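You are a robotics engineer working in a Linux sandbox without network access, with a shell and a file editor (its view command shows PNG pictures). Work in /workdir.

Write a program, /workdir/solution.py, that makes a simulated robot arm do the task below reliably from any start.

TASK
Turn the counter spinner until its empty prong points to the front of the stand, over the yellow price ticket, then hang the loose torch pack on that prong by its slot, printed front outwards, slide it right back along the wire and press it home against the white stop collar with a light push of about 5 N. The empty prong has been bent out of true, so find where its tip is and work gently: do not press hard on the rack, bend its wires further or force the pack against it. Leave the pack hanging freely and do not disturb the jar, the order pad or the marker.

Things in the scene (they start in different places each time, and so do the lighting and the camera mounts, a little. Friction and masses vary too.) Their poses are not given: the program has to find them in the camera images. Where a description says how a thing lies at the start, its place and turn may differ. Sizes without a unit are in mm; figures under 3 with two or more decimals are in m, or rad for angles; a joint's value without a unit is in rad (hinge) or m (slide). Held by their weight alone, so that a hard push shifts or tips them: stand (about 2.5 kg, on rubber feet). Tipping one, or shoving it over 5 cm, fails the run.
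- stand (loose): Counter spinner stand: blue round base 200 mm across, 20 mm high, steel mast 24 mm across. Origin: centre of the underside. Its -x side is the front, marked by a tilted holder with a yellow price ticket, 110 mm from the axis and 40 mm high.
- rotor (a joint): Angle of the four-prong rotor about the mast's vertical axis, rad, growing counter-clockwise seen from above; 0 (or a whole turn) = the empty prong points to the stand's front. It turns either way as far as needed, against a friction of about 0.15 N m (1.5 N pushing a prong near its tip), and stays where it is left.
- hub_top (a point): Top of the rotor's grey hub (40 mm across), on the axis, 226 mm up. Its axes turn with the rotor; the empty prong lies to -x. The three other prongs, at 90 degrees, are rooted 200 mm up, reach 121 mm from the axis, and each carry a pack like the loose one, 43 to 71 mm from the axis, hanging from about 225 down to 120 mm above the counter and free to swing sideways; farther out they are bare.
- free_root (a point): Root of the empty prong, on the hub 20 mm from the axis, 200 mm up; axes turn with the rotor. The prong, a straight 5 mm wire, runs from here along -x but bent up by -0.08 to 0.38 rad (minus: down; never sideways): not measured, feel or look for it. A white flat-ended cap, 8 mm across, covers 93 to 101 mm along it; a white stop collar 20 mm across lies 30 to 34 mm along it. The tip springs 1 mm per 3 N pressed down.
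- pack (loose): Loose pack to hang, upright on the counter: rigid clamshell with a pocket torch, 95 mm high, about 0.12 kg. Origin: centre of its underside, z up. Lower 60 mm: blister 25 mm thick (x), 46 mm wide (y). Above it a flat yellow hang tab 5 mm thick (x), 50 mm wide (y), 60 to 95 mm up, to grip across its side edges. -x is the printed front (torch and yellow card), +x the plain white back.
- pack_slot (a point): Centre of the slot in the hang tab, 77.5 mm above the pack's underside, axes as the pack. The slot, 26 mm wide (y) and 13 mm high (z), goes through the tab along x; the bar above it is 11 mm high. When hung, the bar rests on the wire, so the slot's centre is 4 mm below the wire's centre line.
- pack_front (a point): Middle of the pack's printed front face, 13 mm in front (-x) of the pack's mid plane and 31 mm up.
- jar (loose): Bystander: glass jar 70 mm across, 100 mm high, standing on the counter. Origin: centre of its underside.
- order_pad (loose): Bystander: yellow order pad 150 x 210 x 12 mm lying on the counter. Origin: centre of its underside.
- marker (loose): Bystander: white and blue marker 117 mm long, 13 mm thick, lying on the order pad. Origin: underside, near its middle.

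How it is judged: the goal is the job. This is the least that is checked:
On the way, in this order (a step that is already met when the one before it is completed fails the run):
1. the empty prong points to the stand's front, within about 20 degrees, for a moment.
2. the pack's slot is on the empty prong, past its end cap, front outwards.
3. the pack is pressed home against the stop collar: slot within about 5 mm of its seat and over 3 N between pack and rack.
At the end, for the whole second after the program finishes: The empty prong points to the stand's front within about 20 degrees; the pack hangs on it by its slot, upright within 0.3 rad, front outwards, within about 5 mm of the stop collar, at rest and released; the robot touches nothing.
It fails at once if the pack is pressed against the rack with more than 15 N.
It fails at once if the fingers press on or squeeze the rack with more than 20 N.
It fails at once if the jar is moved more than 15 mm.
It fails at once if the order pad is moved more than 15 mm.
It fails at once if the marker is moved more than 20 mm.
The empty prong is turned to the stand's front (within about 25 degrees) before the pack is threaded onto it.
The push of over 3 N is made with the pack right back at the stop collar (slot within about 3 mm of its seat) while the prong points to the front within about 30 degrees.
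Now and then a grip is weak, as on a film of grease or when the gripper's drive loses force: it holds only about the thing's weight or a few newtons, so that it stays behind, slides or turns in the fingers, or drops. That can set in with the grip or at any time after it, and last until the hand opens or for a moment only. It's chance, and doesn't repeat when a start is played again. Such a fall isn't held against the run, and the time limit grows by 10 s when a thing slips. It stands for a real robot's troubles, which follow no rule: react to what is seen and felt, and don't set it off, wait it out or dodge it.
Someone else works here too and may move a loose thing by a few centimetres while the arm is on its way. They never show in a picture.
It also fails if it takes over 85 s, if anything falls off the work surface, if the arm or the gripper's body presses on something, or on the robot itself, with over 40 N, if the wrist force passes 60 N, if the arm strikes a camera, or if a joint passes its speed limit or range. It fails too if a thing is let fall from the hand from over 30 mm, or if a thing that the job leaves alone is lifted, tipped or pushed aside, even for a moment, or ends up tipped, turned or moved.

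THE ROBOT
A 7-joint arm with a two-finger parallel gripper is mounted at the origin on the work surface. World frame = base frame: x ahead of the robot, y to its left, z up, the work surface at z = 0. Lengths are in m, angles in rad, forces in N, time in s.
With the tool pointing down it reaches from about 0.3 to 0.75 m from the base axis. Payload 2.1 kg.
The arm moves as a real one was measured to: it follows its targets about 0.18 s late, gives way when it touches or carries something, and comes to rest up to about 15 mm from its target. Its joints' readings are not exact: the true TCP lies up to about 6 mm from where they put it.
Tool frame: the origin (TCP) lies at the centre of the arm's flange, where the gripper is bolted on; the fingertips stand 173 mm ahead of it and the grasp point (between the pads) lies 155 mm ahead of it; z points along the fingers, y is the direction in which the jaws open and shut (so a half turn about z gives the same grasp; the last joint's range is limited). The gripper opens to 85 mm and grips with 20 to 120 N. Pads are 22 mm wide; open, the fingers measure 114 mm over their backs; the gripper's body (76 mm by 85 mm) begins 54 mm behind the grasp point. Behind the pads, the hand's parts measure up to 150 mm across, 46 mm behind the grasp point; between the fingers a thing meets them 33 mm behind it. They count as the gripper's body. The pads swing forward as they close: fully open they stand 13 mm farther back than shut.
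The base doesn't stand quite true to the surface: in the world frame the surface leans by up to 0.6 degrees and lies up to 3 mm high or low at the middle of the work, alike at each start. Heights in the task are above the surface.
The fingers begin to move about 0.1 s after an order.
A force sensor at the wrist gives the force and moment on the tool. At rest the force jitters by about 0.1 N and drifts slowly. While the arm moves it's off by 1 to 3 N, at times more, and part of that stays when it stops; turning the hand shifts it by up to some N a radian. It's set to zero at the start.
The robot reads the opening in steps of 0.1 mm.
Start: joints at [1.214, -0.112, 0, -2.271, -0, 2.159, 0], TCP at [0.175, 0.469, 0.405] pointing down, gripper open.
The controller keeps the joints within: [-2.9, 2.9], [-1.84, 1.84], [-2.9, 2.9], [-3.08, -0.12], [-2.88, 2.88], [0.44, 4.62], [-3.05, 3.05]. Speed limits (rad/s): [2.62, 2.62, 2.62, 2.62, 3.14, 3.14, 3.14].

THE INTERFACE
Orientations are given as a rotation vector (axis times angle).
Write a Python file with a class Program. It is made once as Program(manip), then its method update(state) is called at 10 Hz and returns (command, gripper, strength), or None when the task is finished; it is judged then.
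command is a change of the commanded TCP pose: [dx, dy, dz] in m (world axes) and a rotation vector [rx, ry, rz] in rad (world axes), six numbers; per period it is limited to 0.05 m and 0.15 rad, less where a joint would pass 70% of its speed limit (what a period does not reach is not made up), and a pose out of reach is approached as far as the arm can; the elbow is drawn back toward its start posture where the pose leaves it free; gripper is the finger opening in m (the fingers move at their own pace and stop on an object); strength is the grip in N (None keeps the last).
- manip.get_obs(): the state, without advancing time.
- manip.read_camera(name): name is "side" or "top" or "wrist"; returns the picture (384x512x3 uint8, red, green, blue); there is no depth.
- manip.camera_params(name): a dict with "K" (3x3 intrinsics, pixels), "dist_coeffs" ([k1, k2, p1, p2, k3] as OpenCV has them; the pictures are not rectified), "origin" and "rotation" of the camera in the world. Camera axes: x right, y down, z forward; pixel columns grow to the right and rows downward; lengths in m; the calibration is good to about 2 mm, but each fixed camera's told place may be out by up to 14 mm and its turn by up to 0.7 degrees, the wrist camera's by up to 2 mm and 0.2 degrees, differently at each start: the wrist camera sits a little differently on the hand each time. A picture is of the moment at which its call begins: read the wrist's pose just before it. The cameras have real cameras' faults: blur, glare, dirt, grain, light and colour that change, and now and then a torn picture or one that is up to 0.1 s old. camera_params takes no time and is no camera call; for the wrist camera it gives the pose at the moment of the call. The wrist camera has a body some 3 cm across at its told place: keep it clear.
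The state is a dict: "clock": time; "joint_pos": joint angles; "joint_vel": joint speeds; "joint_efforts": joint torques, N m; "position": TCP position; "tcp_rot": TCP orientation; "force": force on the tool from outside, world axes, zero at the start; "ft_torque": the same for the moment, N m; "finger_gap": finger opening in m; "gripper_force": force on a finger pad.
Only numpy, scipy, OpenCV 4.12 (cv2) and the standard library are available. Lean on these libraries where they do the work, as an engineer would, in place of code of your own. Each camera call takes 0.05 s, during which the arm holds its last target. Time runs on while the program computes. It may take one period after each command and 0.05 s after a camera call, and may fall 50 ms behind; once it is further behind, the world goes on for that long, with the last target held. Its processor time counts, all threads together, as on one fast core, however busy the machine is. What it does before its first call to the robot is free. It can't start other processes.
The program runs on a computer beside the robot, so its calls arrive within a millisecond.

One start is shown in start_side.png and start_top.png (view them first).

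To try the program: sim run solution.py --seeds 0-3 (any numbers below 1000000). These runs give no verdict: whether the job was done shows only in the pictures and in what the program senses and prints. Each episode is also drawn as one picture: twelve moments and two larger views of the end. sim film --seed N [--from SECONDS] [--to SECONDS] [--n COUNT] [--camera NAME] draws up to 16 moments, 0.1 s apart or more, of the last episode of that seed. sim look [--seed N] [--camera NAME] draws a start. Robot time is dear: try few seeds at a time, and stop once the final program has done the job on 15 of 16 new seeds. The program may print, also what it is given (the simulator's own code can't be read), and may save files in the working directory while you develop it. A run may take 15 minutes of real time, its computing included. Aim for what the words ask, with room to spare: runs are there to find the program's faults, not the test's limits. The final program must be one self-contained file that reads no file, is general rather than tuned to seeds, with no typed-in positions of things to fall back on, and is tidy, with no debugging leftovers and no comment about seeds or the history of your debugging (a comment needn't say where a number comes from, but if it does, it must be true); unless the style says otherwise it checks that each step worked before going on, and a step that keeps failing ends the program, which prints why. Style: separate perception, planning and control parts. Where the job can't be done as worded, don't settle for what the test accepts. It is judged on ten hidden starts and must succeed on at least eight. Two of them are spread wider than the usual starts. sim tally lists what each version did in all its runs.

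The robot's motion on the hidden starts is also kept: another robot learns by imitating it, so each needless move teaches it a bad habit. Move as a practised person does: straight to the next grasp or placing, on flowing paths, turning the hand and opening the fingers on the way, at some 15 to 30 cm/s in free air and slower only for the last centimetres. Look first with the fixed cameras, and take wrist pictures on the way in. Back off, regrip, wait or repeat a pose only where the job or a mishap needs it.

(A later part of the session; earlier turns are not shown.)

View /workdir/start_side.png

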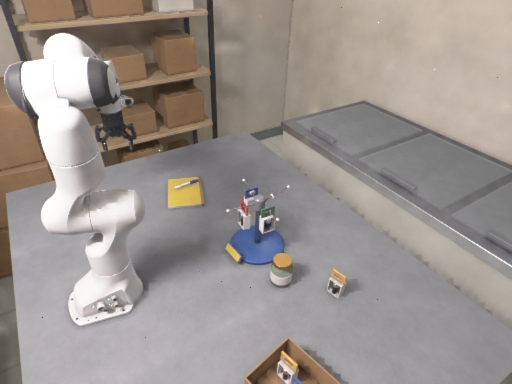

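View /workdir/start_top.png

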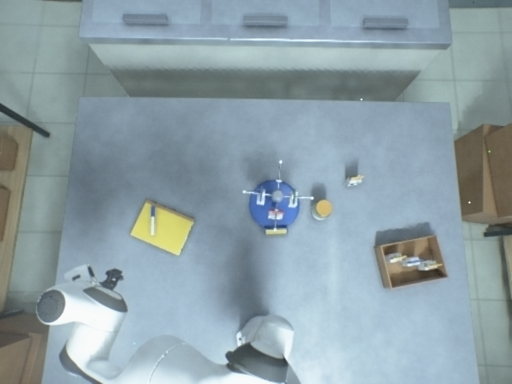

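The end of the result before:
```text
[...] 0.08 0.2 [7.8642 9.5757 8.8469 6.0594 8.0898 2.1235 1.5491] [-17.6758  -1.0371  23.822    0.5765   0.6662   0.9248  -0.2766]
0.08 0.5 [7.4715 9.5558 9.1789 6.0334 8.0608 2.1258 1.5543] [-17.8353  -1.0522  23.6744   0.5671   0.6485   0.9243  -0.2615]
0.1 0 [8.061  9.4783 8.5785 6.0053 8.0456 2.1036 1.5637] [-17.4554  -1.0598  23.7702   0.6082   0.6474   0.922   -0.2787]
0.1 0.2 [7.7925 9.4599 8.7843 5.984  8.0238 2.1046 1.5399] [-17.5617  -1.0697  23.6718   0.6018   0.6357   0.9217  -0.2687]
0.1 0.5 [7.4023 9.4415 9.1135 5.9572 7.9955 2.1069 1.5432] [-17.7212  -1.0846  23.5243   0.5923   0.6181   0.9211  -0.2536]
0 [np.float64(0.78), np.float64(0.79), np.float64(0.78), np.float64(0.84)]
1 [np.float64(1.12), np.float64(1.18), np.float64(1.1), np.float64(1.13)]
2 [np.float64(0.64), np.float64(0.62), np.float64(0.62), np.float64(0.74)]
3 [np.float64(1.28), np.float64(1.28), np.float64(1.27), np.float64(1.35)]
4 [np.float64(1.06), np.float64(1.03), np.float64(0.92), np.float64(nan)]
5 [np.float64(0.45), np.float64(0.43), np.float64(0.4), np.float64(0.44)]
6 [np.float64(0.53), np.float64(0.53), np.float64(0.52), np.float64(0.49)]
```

```bash
cd /workdir; cat > a.py <<'E'
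from util import *
log,pics=pickle.load(open('data/ex.pkl','rb'))
z=lambda i,x,y,w=256,h=192,f=3.5:cv2.resize(pics[i][2][y:y+h,x:x+w,::-1],None,fx=f,fy=f,interpolation=cv2.INTER_CUBIC)
cv2.imwrite('pics/a.png',np.vstack([np.hstack([z(12,0,50),z(14,90,50)]),np.hstack([z(16,256,50),z(15,256,0)])]))
D=[pickle.load(open(f'data/s{i}.pkl','rb')) for i in range(16)]
t=[d['wrist'][0][::2,::2,::-1] for d in D]
cv2.imwrite('pics/b.png',np.vstack([np.hstack(t[4*j:4*j+4]) for j in range(4)]))
E
python3 a.py
```

View /workdir/pics/a.png

View /workdir/pics/b.png

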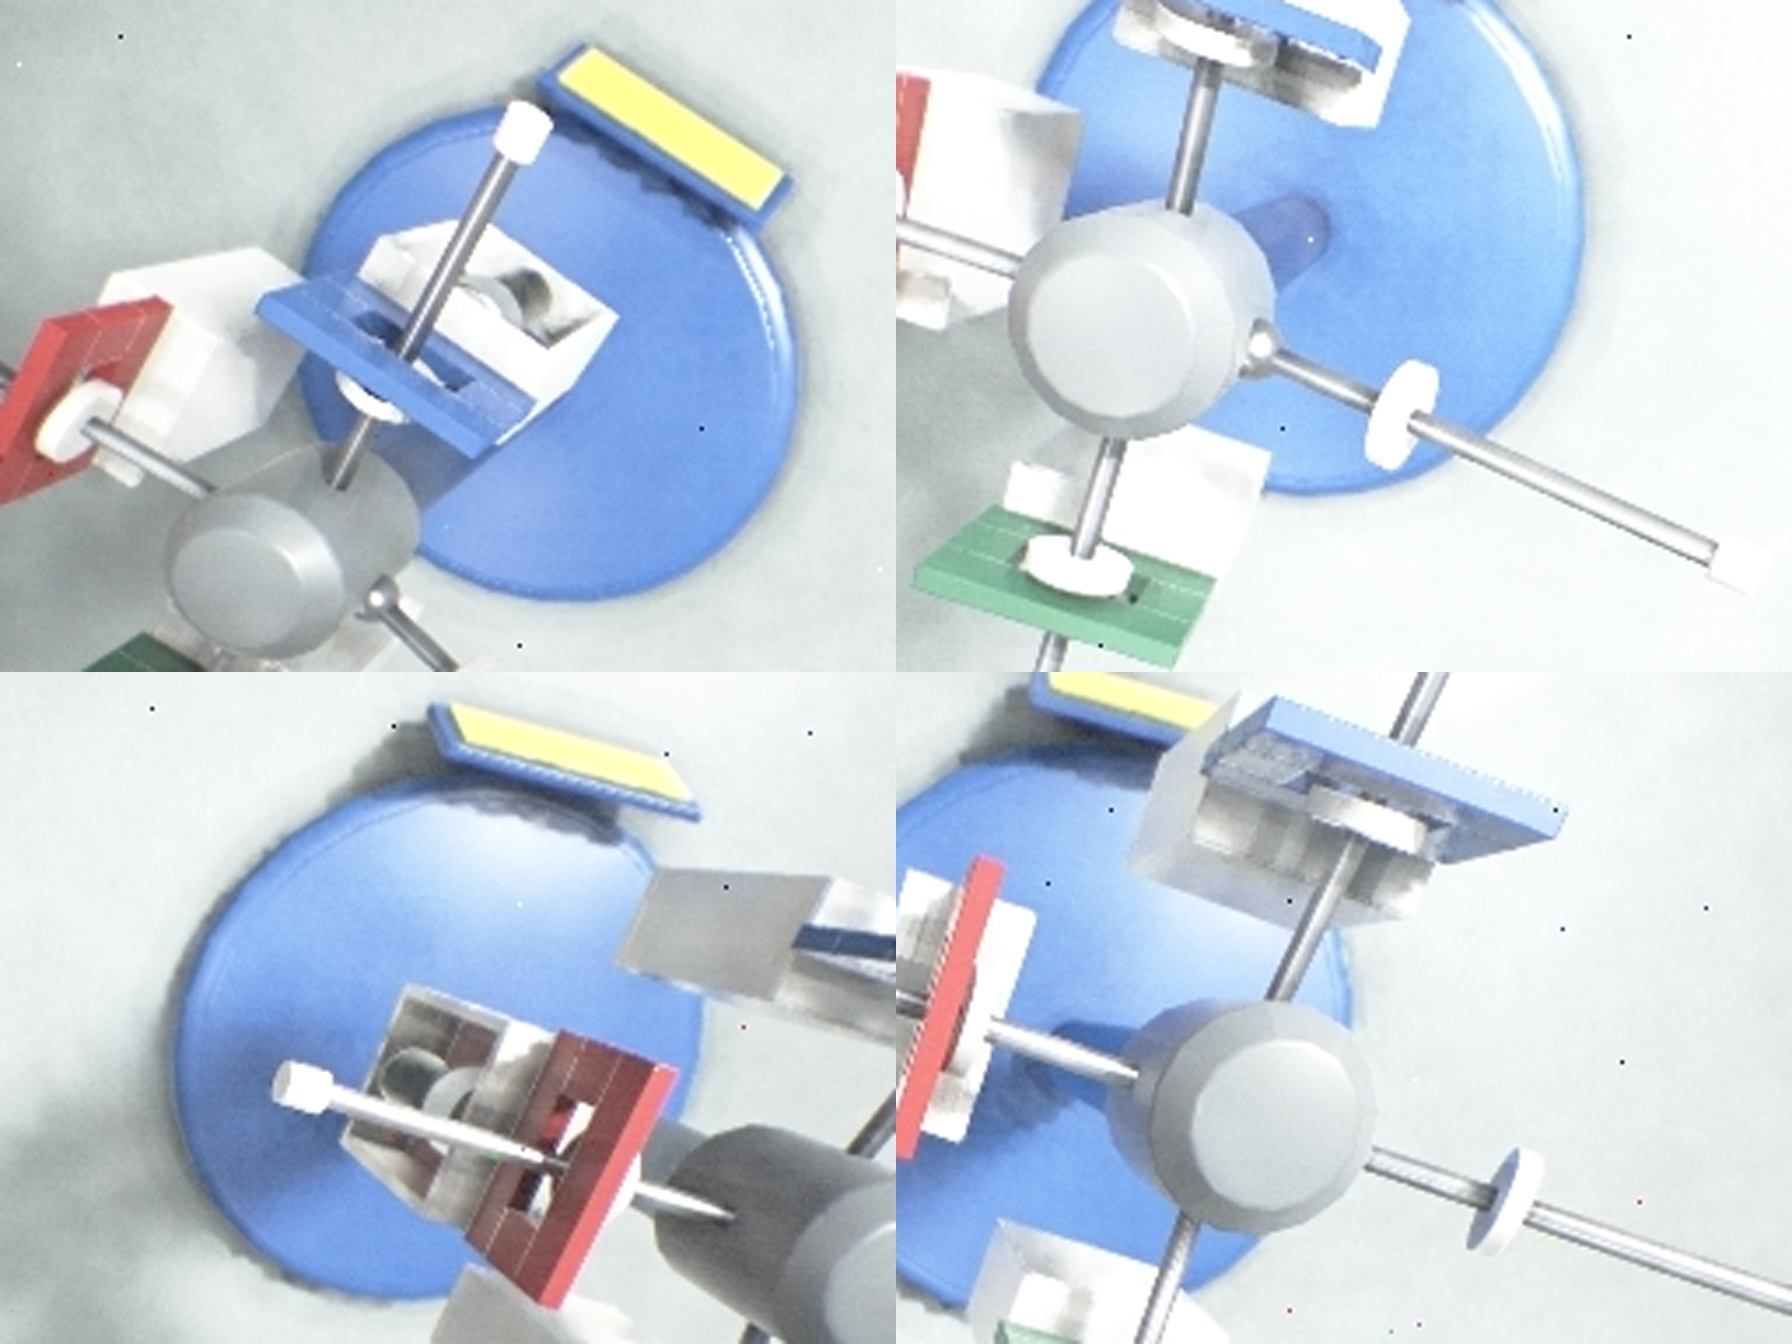

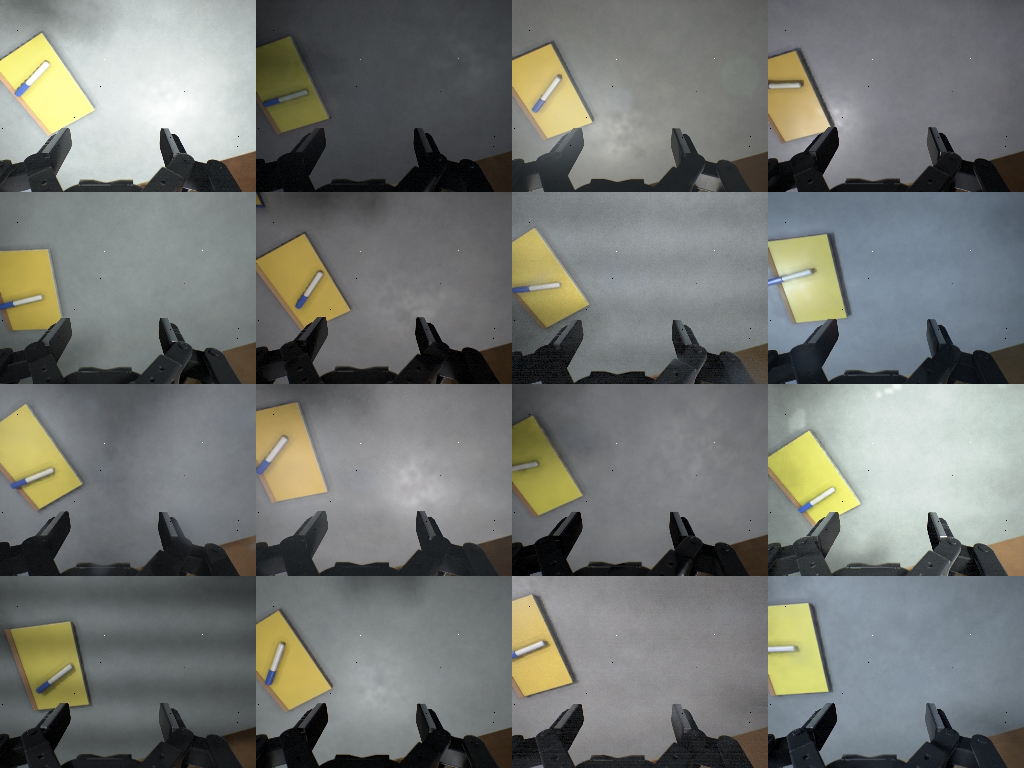

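```bash
cd /workdir; cat > armsim.py <<'E'
from util import *
KX=np.diag([400,400,400,15,15,15.]);KQ=np.diag([40,30,50,25,35,25,10.])
DX=np.diag([37,37,37,2,2,2.]);DQ=np.diag([4,6,5,5,3,2,1.])
FC=np.array([.78,1.15,.63,1.28,1.05,.43,.53])
MS=[2.9,2.9,2.2,2.2,2.3,1.8,1.7];COM=[(0,0,-.05),(0,-.07,.03),(.04,.02,-.04),(-.04,.06,.02),(0,.04,-.11),(.06,0,0),(0,0,.02)]
def mass(q):
    F=frames(q);M=np.diag([.2,.2,.2,.2,.08,.08,.08])
    for k in range(7):
        c=F[k][:3,:3]@COM[k]+F[k][:3,3]; J=np.zeros((3,7))
        for j in range(k+1): J[:,j]=np.cross(F[j][:3,2],c-F[j][:3,3])
        M=M+MS[k]*J.T@J
    return M
class Arm:
    def __init__(s,q,ramp=0.05,g=.03,fs=1):
        s.q=q.copy();s.v=np.zeros(7);s.qc=q.copy();T=frames(q)[-1];s.p=T[:3,3].copy();s.R=Rot.from_matrix(T[:3,:3]);s.t=0;s.ramp=ramp;s.g=g;s.fs=fs;s.F=np.zeros(6);s.qo=q.copy();s.tc=0
    def state(s):
        T=frames(s.q)[-1];return dict(clock=s.t,joint_pos=s.q.copy(),joint_vel=s.v.copy(),position=T[:3,3],tcp_rot=Rot.from_matrix(T[:3,:3]).as_rotvec(),force=np.zeros(3),finger_gap=.05)
    def cmd(s,c):
        s.p=s.p+c[:3];s.R=Rot.from_rotvec(c[3:])*s.R;q=s.qc;s.qo=q.copy();s.tc=s.t
        J=jac(q);n=(np.eye(7)-np.linalg.pinv(J)@J)[:,2]; q=q-s.g*n/n[2]*q[2]
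        for _ in range(3):
            T=frames(q)[-1];q=q+np.linalg.pinv(jac(q))@np.r_[s.p-T[:3,3],(s.R*Rot.from_matrix(T[:3,:3]).inv()).as_rotvec()]
        s.qc=q
    def run(s,T):
        h=.01
        for i in range(round(T/h)):
            if i%5==0: J=jac(s.q);M=mass(s.q);K=J.T@KX@J+KQ;D=J.T@DX@J+DQ;A=M+h*D
            s.t+=h;qc=s.qo+(s.qc-s.qo)*min(1,(s.t-s.tc)/s.ramp)
            b=M@s.v+h*(K@(qc-s.q)+J.T@s.F);v=s.v.copy()
            for _ in range(12):
                for j in range(7):
                    r=b[j]-A[j]@v+A[j,j]*v[j];v[j]=np.sign(r)*max(abs(r)-h*FC[j]*s.fs,0)/A[j,j]
            s.v=v;s.q=s.q+h*v
if __name__=='__main__':
    log,_=pickle.load(open('data/ex.pkl','rb'))
    for ramp,g in ((.01,.03),(.1,.03),(.1,.06),(.1,.1)):
        a=Arm(log[0][0]['joint_pos'],ramp,g);E=[];Eq=[]
        for i,(st,p,r) in enumerate(log[:-1]):
            E.append(a.state()['position']-st['position']);Eq.append(a.q-st['joint_pos'])
            dt=log[i+1][0]['clock']-st['clock']
            if dt>.12:a.run(dt-.1)
            a.cmd(np.r_[p-a.p,(Rot.from_rotvec(r)*a.R.inv()).as_rotvec()]);a.run(.1)
        print(ramp,g,1000*np.std(E,0),np.std(Eq,0))
E
python3 armsim.py
```

```text
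0.01 0.03 [4.9748 4.7863 2.2748] [0.0144 0.012  0.0133 0.0132 0.0068 0.0064 0.0447]
0.1 0.03 [3.113  2.9268 1.4521] [0.0131 0.0083 0.0134 0.0086 0.0066 0.0045 0.0297]
0.1 0.06 [3.1286 2.9028 1.4798] [0.0222 0.0078 0.0233 0.0086 0.0097 0.0045 0.0323]
0.1 0.1 [3.1511 2.8376 1.5038] [0.0394 0.0077 0.0421 0.0087 0.0163 0.0045 0.0343]
```

```bash
cd /workdir; python3 - <<'E'
import re
s=open('armsim.py').read()
s=s.replace("g=.03,fs=1):","g=.03,fs=1,tau=.03,ds=1):\n        s.tau=tau;s.qf=q.copy();s.ds=ds")
s=s.replace("            b=M@s.v","            s.qf=s.qf+(qc-s.qf)*h/(h+s.tau);qc=s.qf\n            b=M@s.v").replace("D=J.T@DX@J+DQ;","D=s.ds*(J.T@DX@J+DQ);").replace("ramp=0.05","ramp=0.1")
s=s.replace("for ramp,g in ((.01,.03),(.1,.03),(.1,.06),(.1,.1)):","for ramp,g in ((.03,1),(.05,1),(0,1.3),(.02,1.2)):").replace("ramp,g);E","tau=ramp,ds=g);E")
open('armsim.py','w').write(s)
E
python3 armsim.py
```

```text
0.03 1 [1.9252 1.6952 0.9344] [0.0125 0.0061 0.0136 0.0056 0.0066 0.0033 0.0192]
0.05 1 [1.1988 0.9175 0.6387] [0.0124 0.0048 0.0138 0.0037 0.0065 0.0025 0.0124]
0 1.3 [1.6455 1.7956 0.8947] [0.0126 0.0047 0.0136 0.004  0.0063 0.0031 0.0174]
0.02 1.2 [1.3381 1.3589 0.7411] [0.0125 0.0045 0.0137 0.0035 0.0064 0.0027 0.0145]
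```

```bash
cd /workdir; sed -i 's/tau=.03,ds/tau=.06,ds/' armsim.py; cat > tune.py <<'E'
from armsim import *
import itertools,sys
G=.152
def ori(yaw,pitch): return Rot.from_euler('ZYX',[yaw,pitch,np.pi])
def trial(LAG=.24,GAIN=4,V0=.012,FR=.9,KI=1.,mode=0,fs=1,verbose=0,yaw=.2,dt=.15,WR=1):
    a=Arm(np.array([-.2,-.2,0.03,-2.3,0,2.1,-.2-yaw]),fs=fs);a.F[2]=-1.2
    st=a.state();R0=Rot.from_rotvec(st['tcp_rot']);p0=st['position']+R0.apply([0,0,G])
    p1=np.array([.40,.08,.225]);d=np.array([np.cos(.2)*np.cos(.25),np.sin(.2)*np.cos(.25),-np.sin(.25)])
    R1=Rot.from_euler('z',.2)*Rot.from_euler('y',.25)*Rot.from_euler('z',yaw-.2)*Rot.from_euler('x',np.pi);w=(R1*R0.inv()).as_rotvec()
    def ref(t):
        u=np.clip(t/2,0,1);u=u*u*(3-2*u)
        s=np.clip(t-2,0,4)*.02
        return p0+(p1-p0)*u+d*s+np.array([0,0,.002])*(t>7)-d*.001*(t>8),Rot.from_rotvec(w*u)*R0
    I=np.zeros(3);out=[]
    while a.t<9.5:
        st=a.state();t=a.t;R=Rot.from_rotvec(st['tcp_rot']);r=R.apply([0,0,G]);p=st['position']+r
        pr,Rr=ref(t);pp,Rp=ref(t-dt);pd,Rd=ref(t-LAG)
        v=np.r_[pr-pp,(Rr*Rp.inv()).as_rotvec()]/dt;e=np.r_[pd-p,(Rd*R.inv()).as_rotvec()]
        J=jac(a.q);K=J.T@KX@J+KQ;Jp=np.linalg.pinv(J)
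        u=v+GAIN*e*[1,1,1,WR,WR,WR];u[:3]-=np.cross(u[3:],r)
        tau=FR*FC*np.tanh(Jp@u/V0)
        off=J@np.linalg.solve(K,tau) if mode==0 else np.linalg.solve(Jp.T@K@Jp,Jp.T@tau)
        if np.linalg.norm(v[:3])<.06: I+=KI*dt*np.clip(e[:3],-.002,.002)
        pc=pr-Rr.apply([0,0,G])+off[:3]+I+[0,0,.0012];Rc=Rot.from_rotvec(off[3:])*Rr
        out.append(np.r_[t,1000*e@np.r_[d,0,0,0],1000*e[:3]@[-np.sin(.2),np.cos(.2),0],1000*e[:3]@np.cross(d,[-np.sin(.2),np.cos(.2),0]),1000*e[3:]])
        a.cmd(np.r_[pc-a.p,(Rc*a.R.inv()).as_rotvec()]);a.run(dt)
    o=np.array(out)
    if verbose: print(o.round(1))
    m=(o[:,0]>2.6)&(o[:,0]<6);n=o[:,0]>8.9
    return np.r_[abs(o[m,1:4]).max(0),o[m,3].std(),abs(o[n,1:4]).max(0)].round(2)
if __name__=='__main__':
  for kw in (dict(FR=0),{},dict(mode=1),dict(V0=.005),dict(V0=.025),dict(FR=.75),dict(FR=1),dict(KI=2),dict(KI=0),dict(GAIN=2),dict(WR=.3),dict(WR=0),dict(fs=.8),dict(fs=1.2),dict(yaw=-2.6),dict(dt=.1)): print(kw,trial(**kw))
  trial(verbose=1)
E
python3 tune.py
```

```text
{'FR': 0} [10.06  3.32  2.81  0.5   2.43  0.07  1.01]
{} [2.23 0.67 0.45 0.12 1.12 0.29 0.08]
{'mode': 1} [2.23 0.63 0.45 0.12 1.12 0.29 0.08]
{'V0': 0.005} [2.44 2.06 0.44 0.12 1.12 1.82 0.31]
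{'V0': 0.025} [2.26 1.16 0.48 0.13 1.67 0.24 0.36]
{'FR': 0.75} [3.61 1.21 0.85 0.23 1.43 0.26 0.37]
{'FR': 1} [1.59 0.86 0.26 0.06 1.   0.34 0.38]
{'KI': 2} [1.79 0.85 0.1  0.05 0.96 0.23 0.94]
{'KI': 0} [3.26 0.49 0.92 0.04 0.61 0.09 1.55]
{'GAIN': 2} [2.26 0.52 0.46 0.13 1.63 0.25 0.19]
{'WR': 0.3} [1.93 0.55 0.36 0.12 1.66 0.2  0.54]
{'WR': 0} [1.74 0.6  0.32 0.12 1.63 0.12 0.6 ]
{'fs': 0.8} [1.06 1.   0.21 0.04 1.   0.33 0.62]
{'fs': 1.2} [4.04 1.26 0.99 0.25 1.55 0.25 0.57]
{'yaw': -2.6} [2.23 0.67 0.45 0.12 1.12 0.29 0.08]
{'dt': 0.1} [1.68 0.69 0.34 0.09 1.33 0.17 0.7 ]
[[ 0.   0.   0.   0.   0.   0.   0. ]
 [ 0.2  0.   0.   0.   0.   0.   0. ]
 [ 0.3 -0.   0.3 -0.1 -0.1  0.2 -0.3]
 [ 0.5 -0.   2.  -0.4 -1.6 -0.5 -2.3]
 [ 0.6 -0.7  2.9 -0.3 -3.7 -1.4 -2.1]
 [ 0.8 -1.5  2.9 -0.4 -5.8 -1.4 -2. ]
 [ 0.9 -1.8  2.8 -0.8 -7.  -0.8 -2. ]
 [ 1.1 -1.7  3.  -1.2 -6.5  0.  -2.3]
 [ 1.2 -1.5  3.4 -1.4 -4.2  1.1 -3.1]
 [ 1.4 -1.   4.  -1.7 -0.3  3.5 -4.5]
 [ 1.5 -0.   3.8 -2.2 -0.3  6.7 -4.4]
 [ 1.7  0.5  3.3 -2.3 -1.5  7.9 -4.3]
 [ 1.8  0.1  3.  -1.6 -1.5  6.7 -4.1]
 [ 2.   0.1  2.5 -0.5 -0.8  4.8 -3.8]
 [ 2.1  0.3  1.7  0.4  0.2  2.9 -3.7]
 [ 2.2  0.4  0.4  1.3  1.9  1.3 -3.4]
 [ 2.4  2.  -0.2  1.3  1.4  0.7 -3. ]
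 [ 2.5  2.4 -0.4  0.8 -0.3  0.6 -3. ]
 [ 2.7  2.2 -0.1  0.4 -2.4 -0.2 -1.6]
 [ 2.8  2.  -0.   0.4 -3.1 -1.3 -0.6]
 [ 3.   1.8 -0.3  0.4 -1.7 -2.  -0.9]
 [ 3.1  1.6 -0.7  0.3 -1.4 -2.7 -1.2]
 [ 3.3  1.5 -0.5  0.2 -2.  -3.4 -1.4]
 [ 3.4  1.4 -0.1  0.1 -2.5 -3.8 -1.3]
 [ 3.6  1.1 -0.1  0.1 -2.4 -3.7 -1.1]
 [ 3.7  0.9 -0.5  0.1 -2.2 -3.7 -1.2]
 [ 3.9  0.7 -0.6  0.1 -2.4 -3.8 -1.3]
 [ 4.   0.6 -0.3  0.1 -2.9 -4.  -1.4]
 [ 4.2  0.5 -0.1  0.1 -3.  -4.1 -1.2]
 [ 4.3  0.4 -0.3  0.1 -2.8 -4.1 -1.2]
 [ 4.5  0.3 -0.5  0.1 -2.8 -4.1 -1.3]
 [ 4.6  0.3 -0.5  0.1 -3.1 -4.2 -1.4]
 [ 4.8  0.2 -0.2  0.  -3.3 -4.3 -1.3]
 [ 4.9  0.2 -0.1  0.  -3.3 -4.3 -1.3]
 [ 5.1  0.1 -0.3  0.1 -3.2 -4.2 -1.3]
 [ 5.2  0.1 -0.4  0.1 -3.3 -4.1 -1.4]
 [ 5.4 -0.  -0.3  0.1 -3.6 -3.9 -1.4]
 [ 5.5 -0.1 -0.1  0.1 -3.8 -3.7 -1.3]
 [ 5.7 -0.1 -0.2  0.1 -3.8 -3.5 -1.3]
 [ 5.8 -0.2 -0.3  0.1 -3.9 -3.1 -1.4]
 [ 6.  -0.3 -0.3  0.1 -4.1 -2.8 -1.4]
 [ 6.1 -0.4 -0.2  0.1 -4.4 -2.4 -1.4]
 [ 6.3  0.1 -0.1  0.4 -4.4 -2.8 -1.2]
 [ 6.4  0.1 -0.1  0.5 -4.2 -2.7 -1.2]
 [ 6.6  0.1 -0.1  0.5 -4.  -2.7 -1.4]
 [ 6.7  0.1 -0.1  0.5 -3.7 -2.7 -1.4]
 [ 6.9  0.1 -0.   0.5 -3.5 -2.7 -1.2]
 [ 7.   0.1  0.1  0.5 -3.4 -2.7 -1.1]
 [ 7.2  0.1  0.1  0.4 -3.2 -2.5 -1.1]
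 [ 7.3 -0.7  0.   2.  -3.2 -1.6 -1.3]
 [ 7.5 -0.7  0.1  2.  -3.  -1.6 -1.2]
 [ 7.6 -0.7  0.1  2.  -2.9 -1.6 -1.1]
 [ 7.8 -0.6  0.2  2.  -2.7 -1.7 -1.1]
 [ 7.9 -0.5  0.2  1.8 -2.5 -1.8 -1.2]
 [ 8.1 -0.5  0.2  1.5 -2.3 -1.5 -1.2]
 [ 8.2 -1.4  0.2  1.2 -2.2 -1.  -1.2]
 [ 8.4 -1.2  0.3  0.4 -2.1 -0.2 -1.1]
 [ 8.5 -1.1  0.3 -0.1 -2.1  0.6 -1.2]
 [ 8.7 -1.1  0.2 -0.1 -1.9  0.6 -1.3]
 [ 8.8 -1.1  0.3 -0.1 -1.8  0.7 -1.3]
 [ 9.  -1.1  0.3 -0.1 -1.7  0.7 -1.2]
 [ 9.1 -1.1  0.3 -0.1 -1.6  0.7 -1.3]
 [ 9.3 -1.1  0.3 -0.1 -1.5  0.7 -1.3]
 [ 9.4 -1.1  0.3 -0.1 -1.4  0.7 -1.4]]
```

```bash
cd /workdir; cat > p0_head.py <<'E'
"""Turn the spinner's empty prong to the front and hang the loose torch pack on it.

Perception  colour stencils find things roughly; wire-frame models fitted to the edges
            in the wrist pictures, fused over many pictures, find them exactly.
Planning    hand poses and routes, computed afresh from the latest estimates.
Control     a route follower and a servo that cancels the arm's joint friction.
Program     the steps of the job, each checked before the next begins.
"""
from collections import namedtuple

import cv2
import numpy as np
from scipy.interpolate import BSpline
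from scipy.spatial.transform import Rotation

cv2.setNumThreads(1)

# ======================================================================================
# Dimensions (m, rad) and small geometry helpers
# ======================================================================================

EX, EY, EZ = np.eye(3)

PRONG_HEIGHT = 0.200
HUB_RADIUS = 0.020
PRONG_LENGTH = 0.101            # lengths along a prong count from its root
CAP_START = 0.093
COLLAR_BACK, COLLAR_FACE = 0.030, 0.034
SEAT = 0.0365                   # where the slot's centre is when the pack is home
WIRE_RADIUS = 0.0025
PRONG_REACH = HUB_RADIUS + PRONG_LENGTH
HANG_DROP = 0.004               # slot centre below the wire's centre line when hung

SLOT_HEIGHT = 0.0775            # the pack's frame used here has its origin in the slot
BLISTER = ((-0.0125, -0.023, -SLOT_HEIGHT), (0.0125, 0.023, -0.0175))
TAB = ((-0.0025, -0.025, -0.0175), (0.0025, 0.025, 0.0175))
SLOT = ((-0.0025, -0.013, -0.0065), (0.0025, 0.013, 0.0065))
TAB_BARS = (((-0.0025, -0.025, 0.0065), TAB[1]), (TAB[0], (0.0025, 0.025, -0.0065)),
            (TAB[0], (0.0025, -0.013, 0.0175)), ((-0.0025, 0.013, -0.0175), TAB[1]))
TAB_WIDTH = 0.050

GRASP_DEPTH = 0.152             # flange to the pads' centre with the jaws on the tab


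class Frame(namedtuple("Frame", "R p")):
    """A rigid transform."""

    def __call__(self, points):
        return np.asarray(points) @ self.R.T + self.p

    def __matmul__(self, other):
        return Frame(self.R @ other.R, self(other.p))

    def inv(self):
        return Frame(self.R.T, -self.R.T @ self.p)


def turn(rotvec):
    return cv2.Rodrigues(np.asarray(rotvec, float))[0]


def rotvec_of(R):
    return Rotation.from_matrix(R).as_rotvec()


def wrap(angle):
    return (angle + np.pi) % (2 * np.pi) - np.pi


def heading(angle):
    return np.array([np.cos(angle), np.sin(angle), 0.0])


def bearing(vector):
    return np.arctan2(vector[1], vector[0])


def unit(v):
    return v / (np.linalg.norm(v, axis=-1, keepdims=True) + 1e-12)


def limit(v, length):
    return v * min(1.0, length / (np.linalg.norm(v) + 1e-12))


def lattice(*axes):
    """All combinations of the values given for each coordinate, one to a row."""
    return np.stack(np.meshgrid(*axes, indexing="ij"), -1).reshape(-1, len(axes)).astype(float)


def span(reach, step):
    n = round(reach / step)
    return np.arange(-n, n + 1) * step


E
cat > p1_perc.py <<'E'
# ======================================================================================
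# Perception: pictures
# ======================================================================================

WORK_AREA = lattice(np.arange(0.2, 0.95, 0.02), span(0.7, 0.02), 0.0)
CUES = YELLOW, BLUE, RED, GREEN, LIGHT = range(5)


class View:
    """One picture with its camera, and the solids known to stand in the line of sight."""

    def __init__(self, picture, params, blockers=()):
        self.K, self.dist = np.asarray(params["K"]), np.asarray(params["dist_coeffs"])
        self.eye, self.R = np.asarray(params["origin"]), turn(params["rotation"])
        self.blockers = list(blockers)
        self.rgb = cv2.GaussianBlur(picture.astype(np.float32), (0, 0), 0.7)
        self.grain = float(np.median(np.abs(np.diff(self.rgb[::8], axis=1))))
        pixels, inside = self.project(WORK_AREA)
        counter = self.at(self.rgb, pixels[inside]) if inside.sum() > 20 else self.rgb[:200:8, 256]
        self.grey = np.median(counter, axis=0) + 1.0
        r, g, b = (c / level for c, level in zip(cv2.split(self.rgb), self.grey))
        scale = 1.0 / (np.maximum(np.maximum(r, g), b) + 0.2)
        hues = (np.minimum(r, g) - b, np.minimum(b - r, 3 * (b - g)), r - g, g - np.maximum(r, b))
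        self.cues = [np.clip(h * scale, 0, 0.3) / 0.3 for h in hues] + [(r + g + b) / 3]
        self.cues[RED] *= 1 - self.cues[YELLOW]

    def project(self, points):
        """Pixels of world points, and which of them fall inside the picture."""
        c = (points - self.eye) @ self.R
        depth = np.maximum(c[..., 2], 1e-3)
        x, y = c[..., 0] / depth, c[..., 1] / depth
        r2 = np.minimum(x * x + y * y, 1.5)
        k1, k2, p1, p2, k3 = self.dist
        radial = 1 + r2 * (k1 + r2 * (k2 + r2 * k3))
        u = self.K[0, 0] * (x * radial + 2 * p1 * x * y + p2 * (r2 + 2 * x * x)) + self.K[0, 2]
        v = self.K[1, 1] * (y * radial + 2 * p2 * x * y + p1 * (r2 + 2 * y * y)) + self.K[1, 2]
        rows, cols = self.rgb.shape[:2]
        inside = (c[..., 2] > 0.02) & (u > 2) & (u < cols - 3) & (v > 2) & (v < rows - 3)
        return np.stack([u, v], -1), inside

    @staticmethod
    def at(image, pixels):
        """Interpolated values of an image at an (n, 2) or (m, n, 2) array of pixels."""
        grid = pixels.astype(np.float32).reshape(-1, pixels.shape[-2], 2)
        values = cv2.remap(image, grid, None, cv2.INTER_LINEAR, borderMode=cv2.BORDER_REPLICATE)
        return values.reshape(pixels.shape[:-1] + image.shape[2:])

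    def cue(self, kind, points):
        pixels, inside = self.project(points)
        return self.at(self.cues[kind], pixels) * inside

    def sees(self, points, solids=()):
        """Which points are in the picture and not behind a box, given as (frame, corners)."""
        seen = self.project(points)[1]
        for frame, box in self.blockers + list(solids):
            start = (points - frame.p) @ frame.R
            ray = (self.eye - points) @ frame.R + 1e-12
            a, b = (np.add(box[0], 1e-4) - start) / ray, (np.subtract(box[1], 1e-4) - start) / ray
            enter, leave = np.minimum(a, b).max(-1), np.maximum(a, b).min(-1)
            seen &= ~((enter < leave) & (leave > 0) & (enter < 1))
        return seen


def hand_solids(tool, gap):
    """Boxes around the fingers, their links and the gripper's body."""
    half = gap / 2
    tip = 0.174 - 1.8 * gap ** 2
    boxes = [((-0.042, -0.075, 0.0), (0.042, 0.075, 0.078))]
    for side in (-1, 1):
        for x, y0, y1, z0, z1 in ((0.013, half - 0.001, half + 0.017, 0.11, tip),
                                  (0.021, half - 0.008, half + 0.034, 0.07, tip - 0.040),
                                  (0.021, 0.010, 0.076, 0.07, tip - 0.062)):
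            low, high = sorted((side * y0, side * y1))
            boxes.append(((-x, low, z0), (x, high, z1)))
    return [(tool, box) for box in boxes]


def pack_solids(pack):
    return [(pack, box) for box in (BLISTER,) + TAB_BARS]


# ======================================================================================
# Perception: rough search by colour
# ======================================================================================
# A stencil is a list of (cue, weight, points in the thing's frame).

def ring(radius, height, count):
    return np.array([radius * heading(a) + height * EZ
                     for a in np.linspace(0, 2 * np.pi, count, endpoint=False)])


def match(view, stencil, places):
    """The stencil's score at each (x, y, yaw) on the counter."""
    c, s = np.cos(places[:, 2:]), np.sin(places[:, 2:])
    score = np.zeros(len(places))
    for cue, weight, points in stencil:
        x, y, z = points.T
        world = np.stack([places[:, :1] + c * x - s * y, places[:, 1:2] + s * x + c * y,
                          np.broadcast_to(z, (len(places), len(z)))], -1)
        score += weight * view.cue(cue, world).mean(1)
    return score


def best_match(view, stencil, places):
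    score = match(view, stencil, places)
    return places[score.argmax()], score.max()


BASE_STENCIL = [(BLUE, 1.0, np.vstack([ring(r, 0.02, 16) for r in (0.065, 0.085, 0.094)])),
                (BLUE, -1.0, np.vstack([ring(r, 0.012, 16) for r in (0.108, 0.120)]))]
TICKET_STENCIL = [(YELLOW, 1.0, lattice((-0.113, -0.108), span(0.036, 0.009), (0.022, 0.030))),
                  (YELLOW, -0.5, lattice(-0.110, (-0.060, -0.050, 0.050, 0.060), 0.026)),
                  (YELLOW, -0.5, lattice(-0.150, span(0.036, 0.018), 0.012))]


def rotor_stencil():
    """The hung packs' tabs: blue, red and green, counter-clockwise from the empty prong."""
    tab = lattice(-HUB_RADIUS - SEAT, span(0.021, 0.007), PRONG_HEIGHT + np.array([0.005, 0.012]))
    beside = lattice(-HUB_RADIUS - SEAT, (-0.033, 0.033), PRONG_HEIGHT + 0.009)
    stencil = []
    for quarter, cue, weight in ((1, BLUE, 0.3), (2, RED, 1.0), (3, GREEN, 1.0)):
        R = turn(quarter * np.pi / 2 * EZ)
        stencil += [(cue, weight, tab @ R.T), (cue, -weight / 2, beside @ R.T)]
    caps = ring(PRONG_REACH - 0.004, PRONG_HEIGHT, 4)[[0, 1, 3]]
    around = np.vstack([caps @ turn(a * EZ).T for a in (-0.12, 0.12)])
    return stencil + [(LIGHT, 0.7, caps), (LIGHT, -0.7, around)]


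ROTOR_STENCIL = rotor_stencil()
ANGLES = span(np.pi, np.pi / 90)[1:]

StandSighting = namedtuple("StandSighting", "centre front rotor")


def find_stand(views):
    """The stand's axis and the yaws of its frame and of the rotor's; None if it is not seen.

    Each camera gets its own centre, which takes up the error of its calibration.
    """
    places = WORK_AREA[WORK_AREA[:, 0] > 0.3]
    rough = places[sum(match(v, BASE_STENCIL, places) for v in views).argmax()]
    centres, ticket, rotor = [], 0.0, 0.0
    for view in views:
        near = rough + lattice(span(0.036, 0.004), span(0.036, 0.004), 0.0)
        centre, score = best_match(view, BASE_STENCIL, near)
        if score > 0.3:
            centres.append(centre)
            ticket = ticket + match(view, TICKET_STENCIL, centre + lattice(0.0, 0.0, ANGLES))
            nearby = centre + lattice(span(0.004, 0.004), span(0.004, 0.004), ANGLES)
            rotor = rotor + match(view, ROTOR_STENCIL, nearby).reshape(9, -1).max(0)
    if not centres or ticket.max() < 0.15:
        return None
    return StandSighting(np.mean(centres, 0), ANGLES[ticket.argmax()], ANGLES[rotor.argmax()])


# How a pack may rest on the counter: its frame for yaw 0, with the slot over the origin.
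UPRIGHT = Frame(np.eye(3), SLOT_HEIGHT * EZ)
ON_FACE = Frame(turn(np.pi / 2 * EY), 0.0125 * EZ)
ON_EDGE = Frame(turn(np.pi / 2 * EY) @ turn(np.pi / 2 * EZ), 0.024 * EZ)


def pack_stencil(rest):
    """A yellow tab with no yellow around it, on a pale body."""
    tab = np.vstack([lattice(0.0, span(0.021, 0.007), (-0.011, 0.010, 0.015)),
                     lattice(0.0, (-0.019, 0.019), 0.0)])
    halo = np.vstack([lattice(0.0, (-0.034, 0.034), (-0.01, 0.0, 0.012)),
                      lattice((-0.016, 0.016), span(0.02, 0.02), 0.028),
                      lattice(0.0, span(0.018, 0.018), (-0.03, 0.032))])
    return [(YELLOW, 1.0, rest(tab)), (YELLOW, -1.2, rest(halo))]


def place_pack(rest, place):
    return Frame(turn(place[2] * EZ), place * [1, 1, 0]) @ rest


def yellow_spots(view, height):
    """Where the small yellow patches of a picture lie if they are at the given height."""
    mask = (view.cues[YELLOW] > 0.25).astype(np.uint8)
    _, _, stats, centroids = cv2.connectedComponentsWithStats(mask)
    small = centroids[1:][(stats[1:, 4] >= 4) & (stats[1:, 4] < 1500)]
    if not len(small):
        return np.zeros((0, 3))
    rays = cv2.undistortPoints(small[:, None], view.K, view.dist)[:, 0]
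    rays = np.c_[rays, np.ones(len(rays))] @ view.R.T
    spots = view.eye + rays * (height - view.eye[2]) / np.minimum(rays[:, 2:], -1e-3)
    reach = np.linalg.norm(spots[:, :2], axis=1)
    return spots[(spots[:, 0] > 0.15) & (reach > 0.25) & (reach < 0.9)] * [1, 1, 0]


def find_pack(views, stand, rests=(UPRIGHT,)):
    """The loose pack's frame, give or take a half turn about its long axis, or None."""
    ticket = stand.centre - 0.11 * heading(stand.front)
    near = lattice(span(0.016, 0.004), span(0.016, 0.004), ANGLES[::6])
    best, best_score = None, 0.25
    for rest in rests:
        stencil, tried = pack_stencil(rest), []
        for spot in np.vstack([yellow_spots(v, rest.p[2] + 0.005) for v in views]):
            if any(np.linalg.norm(spot - t) < 0.012 for t in tried):
                continue
            tried.append(spot)
            around = spot + np.vstack([ring(0.05, 0.02, 12), ring(0.075, 0.02, 12)])
            clutter = np.mean(views[0].cue(YELLOW, around) + views[0].cue(RED, around) > 0.35)
            if clutter > 0.4 or np.linalg.norm(spot - ticket) < 0.05:
                continue
            scores = np.array([match(v, stencil, spot + near).reshape(81, -1) for v in views])
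            yaw = scores.max(1).sum(0).argmax()
            score = scores[:, :, yaw].max(1)
            if score.mean() > best_score:
                places = (spot + near).reshape(81, -1, 3)[scores[:, :, yaw].argmax(1), yaw]
                place = np.average(places, 0, np.maximum(score, 0.01) ** 2)
                best, best_score = place_pack(rest, place), score.mean()
    return best


E
cat > a.py <<'E'
import pickle,time,glob
exec(open('p0_head.py').read()+open('p1_perc.py').read())
np.set_printoptions(precision=3,suppress=True)
T=[]
for i in range(16):
    d=pickle.load(open(f'data/s{i}.pkl','rb'))
    t0=time.process_time()
    V=[View(d[c][0],d[c+'_p']) for c in ('top','side')];t1=time.process_time()
    s=find_stand(V);t2=time.process_time();p=find_pack(V,s);t3=time.process_time()
    s1,s2=find_stand(V[:1]),find_stand(V[1:])
    print(i,s.centre,np.degrees([s.front,s.rotor]),'diff',s1.centre-s2.centre,np.degrees(wrap(np.array([s1.front-s2.front,s1.rotor-s2.rotor]))),p.p,'dist %.3f'%np.linalg.norm((p.p-s.centre)[:2]),np.array([t1-t0,t2-t1,t3-t2]))
    row=[]
    for v,c in zip(V,('top','side')):
        im=cv2.resize(d[c][0][:,:,::-1],None,fx=2,fy=2)
        def line(a,b,col):
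            u=v.project(np.array([a,b]))[0]*2+.5; cv2.line(im,tuple(u[0].astype(int)),tuple(u[1].astype(int)),col,1)
        line(s.centre+.02*EZ,s.centre-.11*heading(s.front)+.02*EZ,(0,255,0));line(s.centre+.2*EZ,s.centre-.12*heading(s.rotor)+.2*EZ,(0,0,255))
        line(p([0,-.05,.0175]),p([0,.05,.0175]),(255,0,255))
        u=(v.project((s.centre+p.p)[None]/2)[0][0]*2).astype(int); row.append(im[u[1]-130:u[1]+90,u[0]-170:u[0]+150])
    T.append(np.hstack(row))
T+=[T[0]*0]*2
cv2.imwrite('pics/a.png',np.vstack([np.hstack(T[3*j:3*j+3]) for j in range(6)]))
E
python3 a.py
```

View /workdir/pics/a.png

```text
0 [0.606 0.118 0.   ] [ -16. -110.] diff [0.028 0.012 0.   ] [ 0. -6.] [ 0.594 -0.115  0.077] dist 0.233 [0.013 0.036 0.06 ]
1 [0.67  0.158 0.   ] [ 10. 134.] diff [-0.004  0.044  0.   ] [ 2. 10.] [ 0.494 -0.321  0.077] dist 0.510 [0.012 0.031 0.062]
2 [0.478 0.016 0.   ] [ -14. -166.] diff [0.004 0.    0.   ] [6. 0.] [ 0.349 -0.001  0.077] dist 0.130 [0.007 0.029 0.118]
3 [0.602 0.032 0.   ] [ 0. 70.] diff [0.004 0.008 0.   ] [ 4. -2.] [ 0.509 -0.288  0.077] dist 0.333 [0.007 0.032 0.042]
4 [0.504 0.108 0.   ] [ -16. -162.] diff [0.008 0.016 0.   ] [ 8. -2.] [ 0.671 -0.233  0.077] dist 0.380 [0.007 0.027 0.079]
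5 [0.462 0.194 0.   ] [-10.  52.] diff [ 0.004 -0.004  0.   ] [2. 4.] [ 0.685 -0.25   0.077] dist 0.497 [0.007 0.031 0.07 ]
6 [0.558 0.112 0.   ] [ -4. -50.] diff [-0.012 -0.008  0.   ] [4. 4.] [0.426 0.072 0.077] dist 0.137 [0.007 0.027 0.086]
7 [0.57  0.158 0.   ] [ -8. 118.] diff [ 0.012 -0.004  0.   ] [4. 0.] [0.426 0.12  0.077] dist 0.149 [0.007 0.026 0.061]
8 [0.552 0.174 0.   ] [  6. -72.] diff [0.016 0.028 0.   ] [4. 0.] [ 0.588 -0.3    0.077] dist 0.475 [0.007 0.03  0.074]
9 [0.576 0.158 0.   ] [   6. -114.] diff [0.032 0.004 0.   ] [2. 4.] [0.42  0.088 0.077] dist 0.171 [0.007 0.027 0.075]
10 [0.624 0.    0.   ] [-12. 172.] diff [ 0.008 -0.016  0.   ] [ 2. -2.] [ 0.485 -0.016  0.077] dist 0.140 [0.007 0.033 0.064]
11 [0.462 0.102 0.   ] [-16.  70.] diff [-0.02  -0.004  0.   ] [ 6. -4.] [0.342 0.079 0.077] dist 0.122 [0.007 0.028 0.052]
12 [0.482 0.082 0.   ] [-10. 130.] diff [0.02  0.012 0.   ] [  4. -22.] [0.342 0.046 0.077] dist 0.145 [0.009 0.029 0.044]
13 [0.488 0.086 0.   ] [-10.  58.] diff [0.024 0.02  0.   ] [ 6. -2.] [ 0.591 -0.182  0.077] dist 0.287 [0.007 0.029 0.079]
14 [0.636 0.016 0.   ] [  10. -132.] diff [0.008 0.024 0.   ] [2. 0.] [ 0.471 -0.19   0.077] dist 0.264 [0.008 0.028 0.042]
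15 [0.51  0.112 0.   ] [ -14. -174.] diff [0.012 0.024 0.   ] [ 6. -2.] [ 0.568 -0.172  0.077] dist 0.290 [0.009 0.032 0.039]
```

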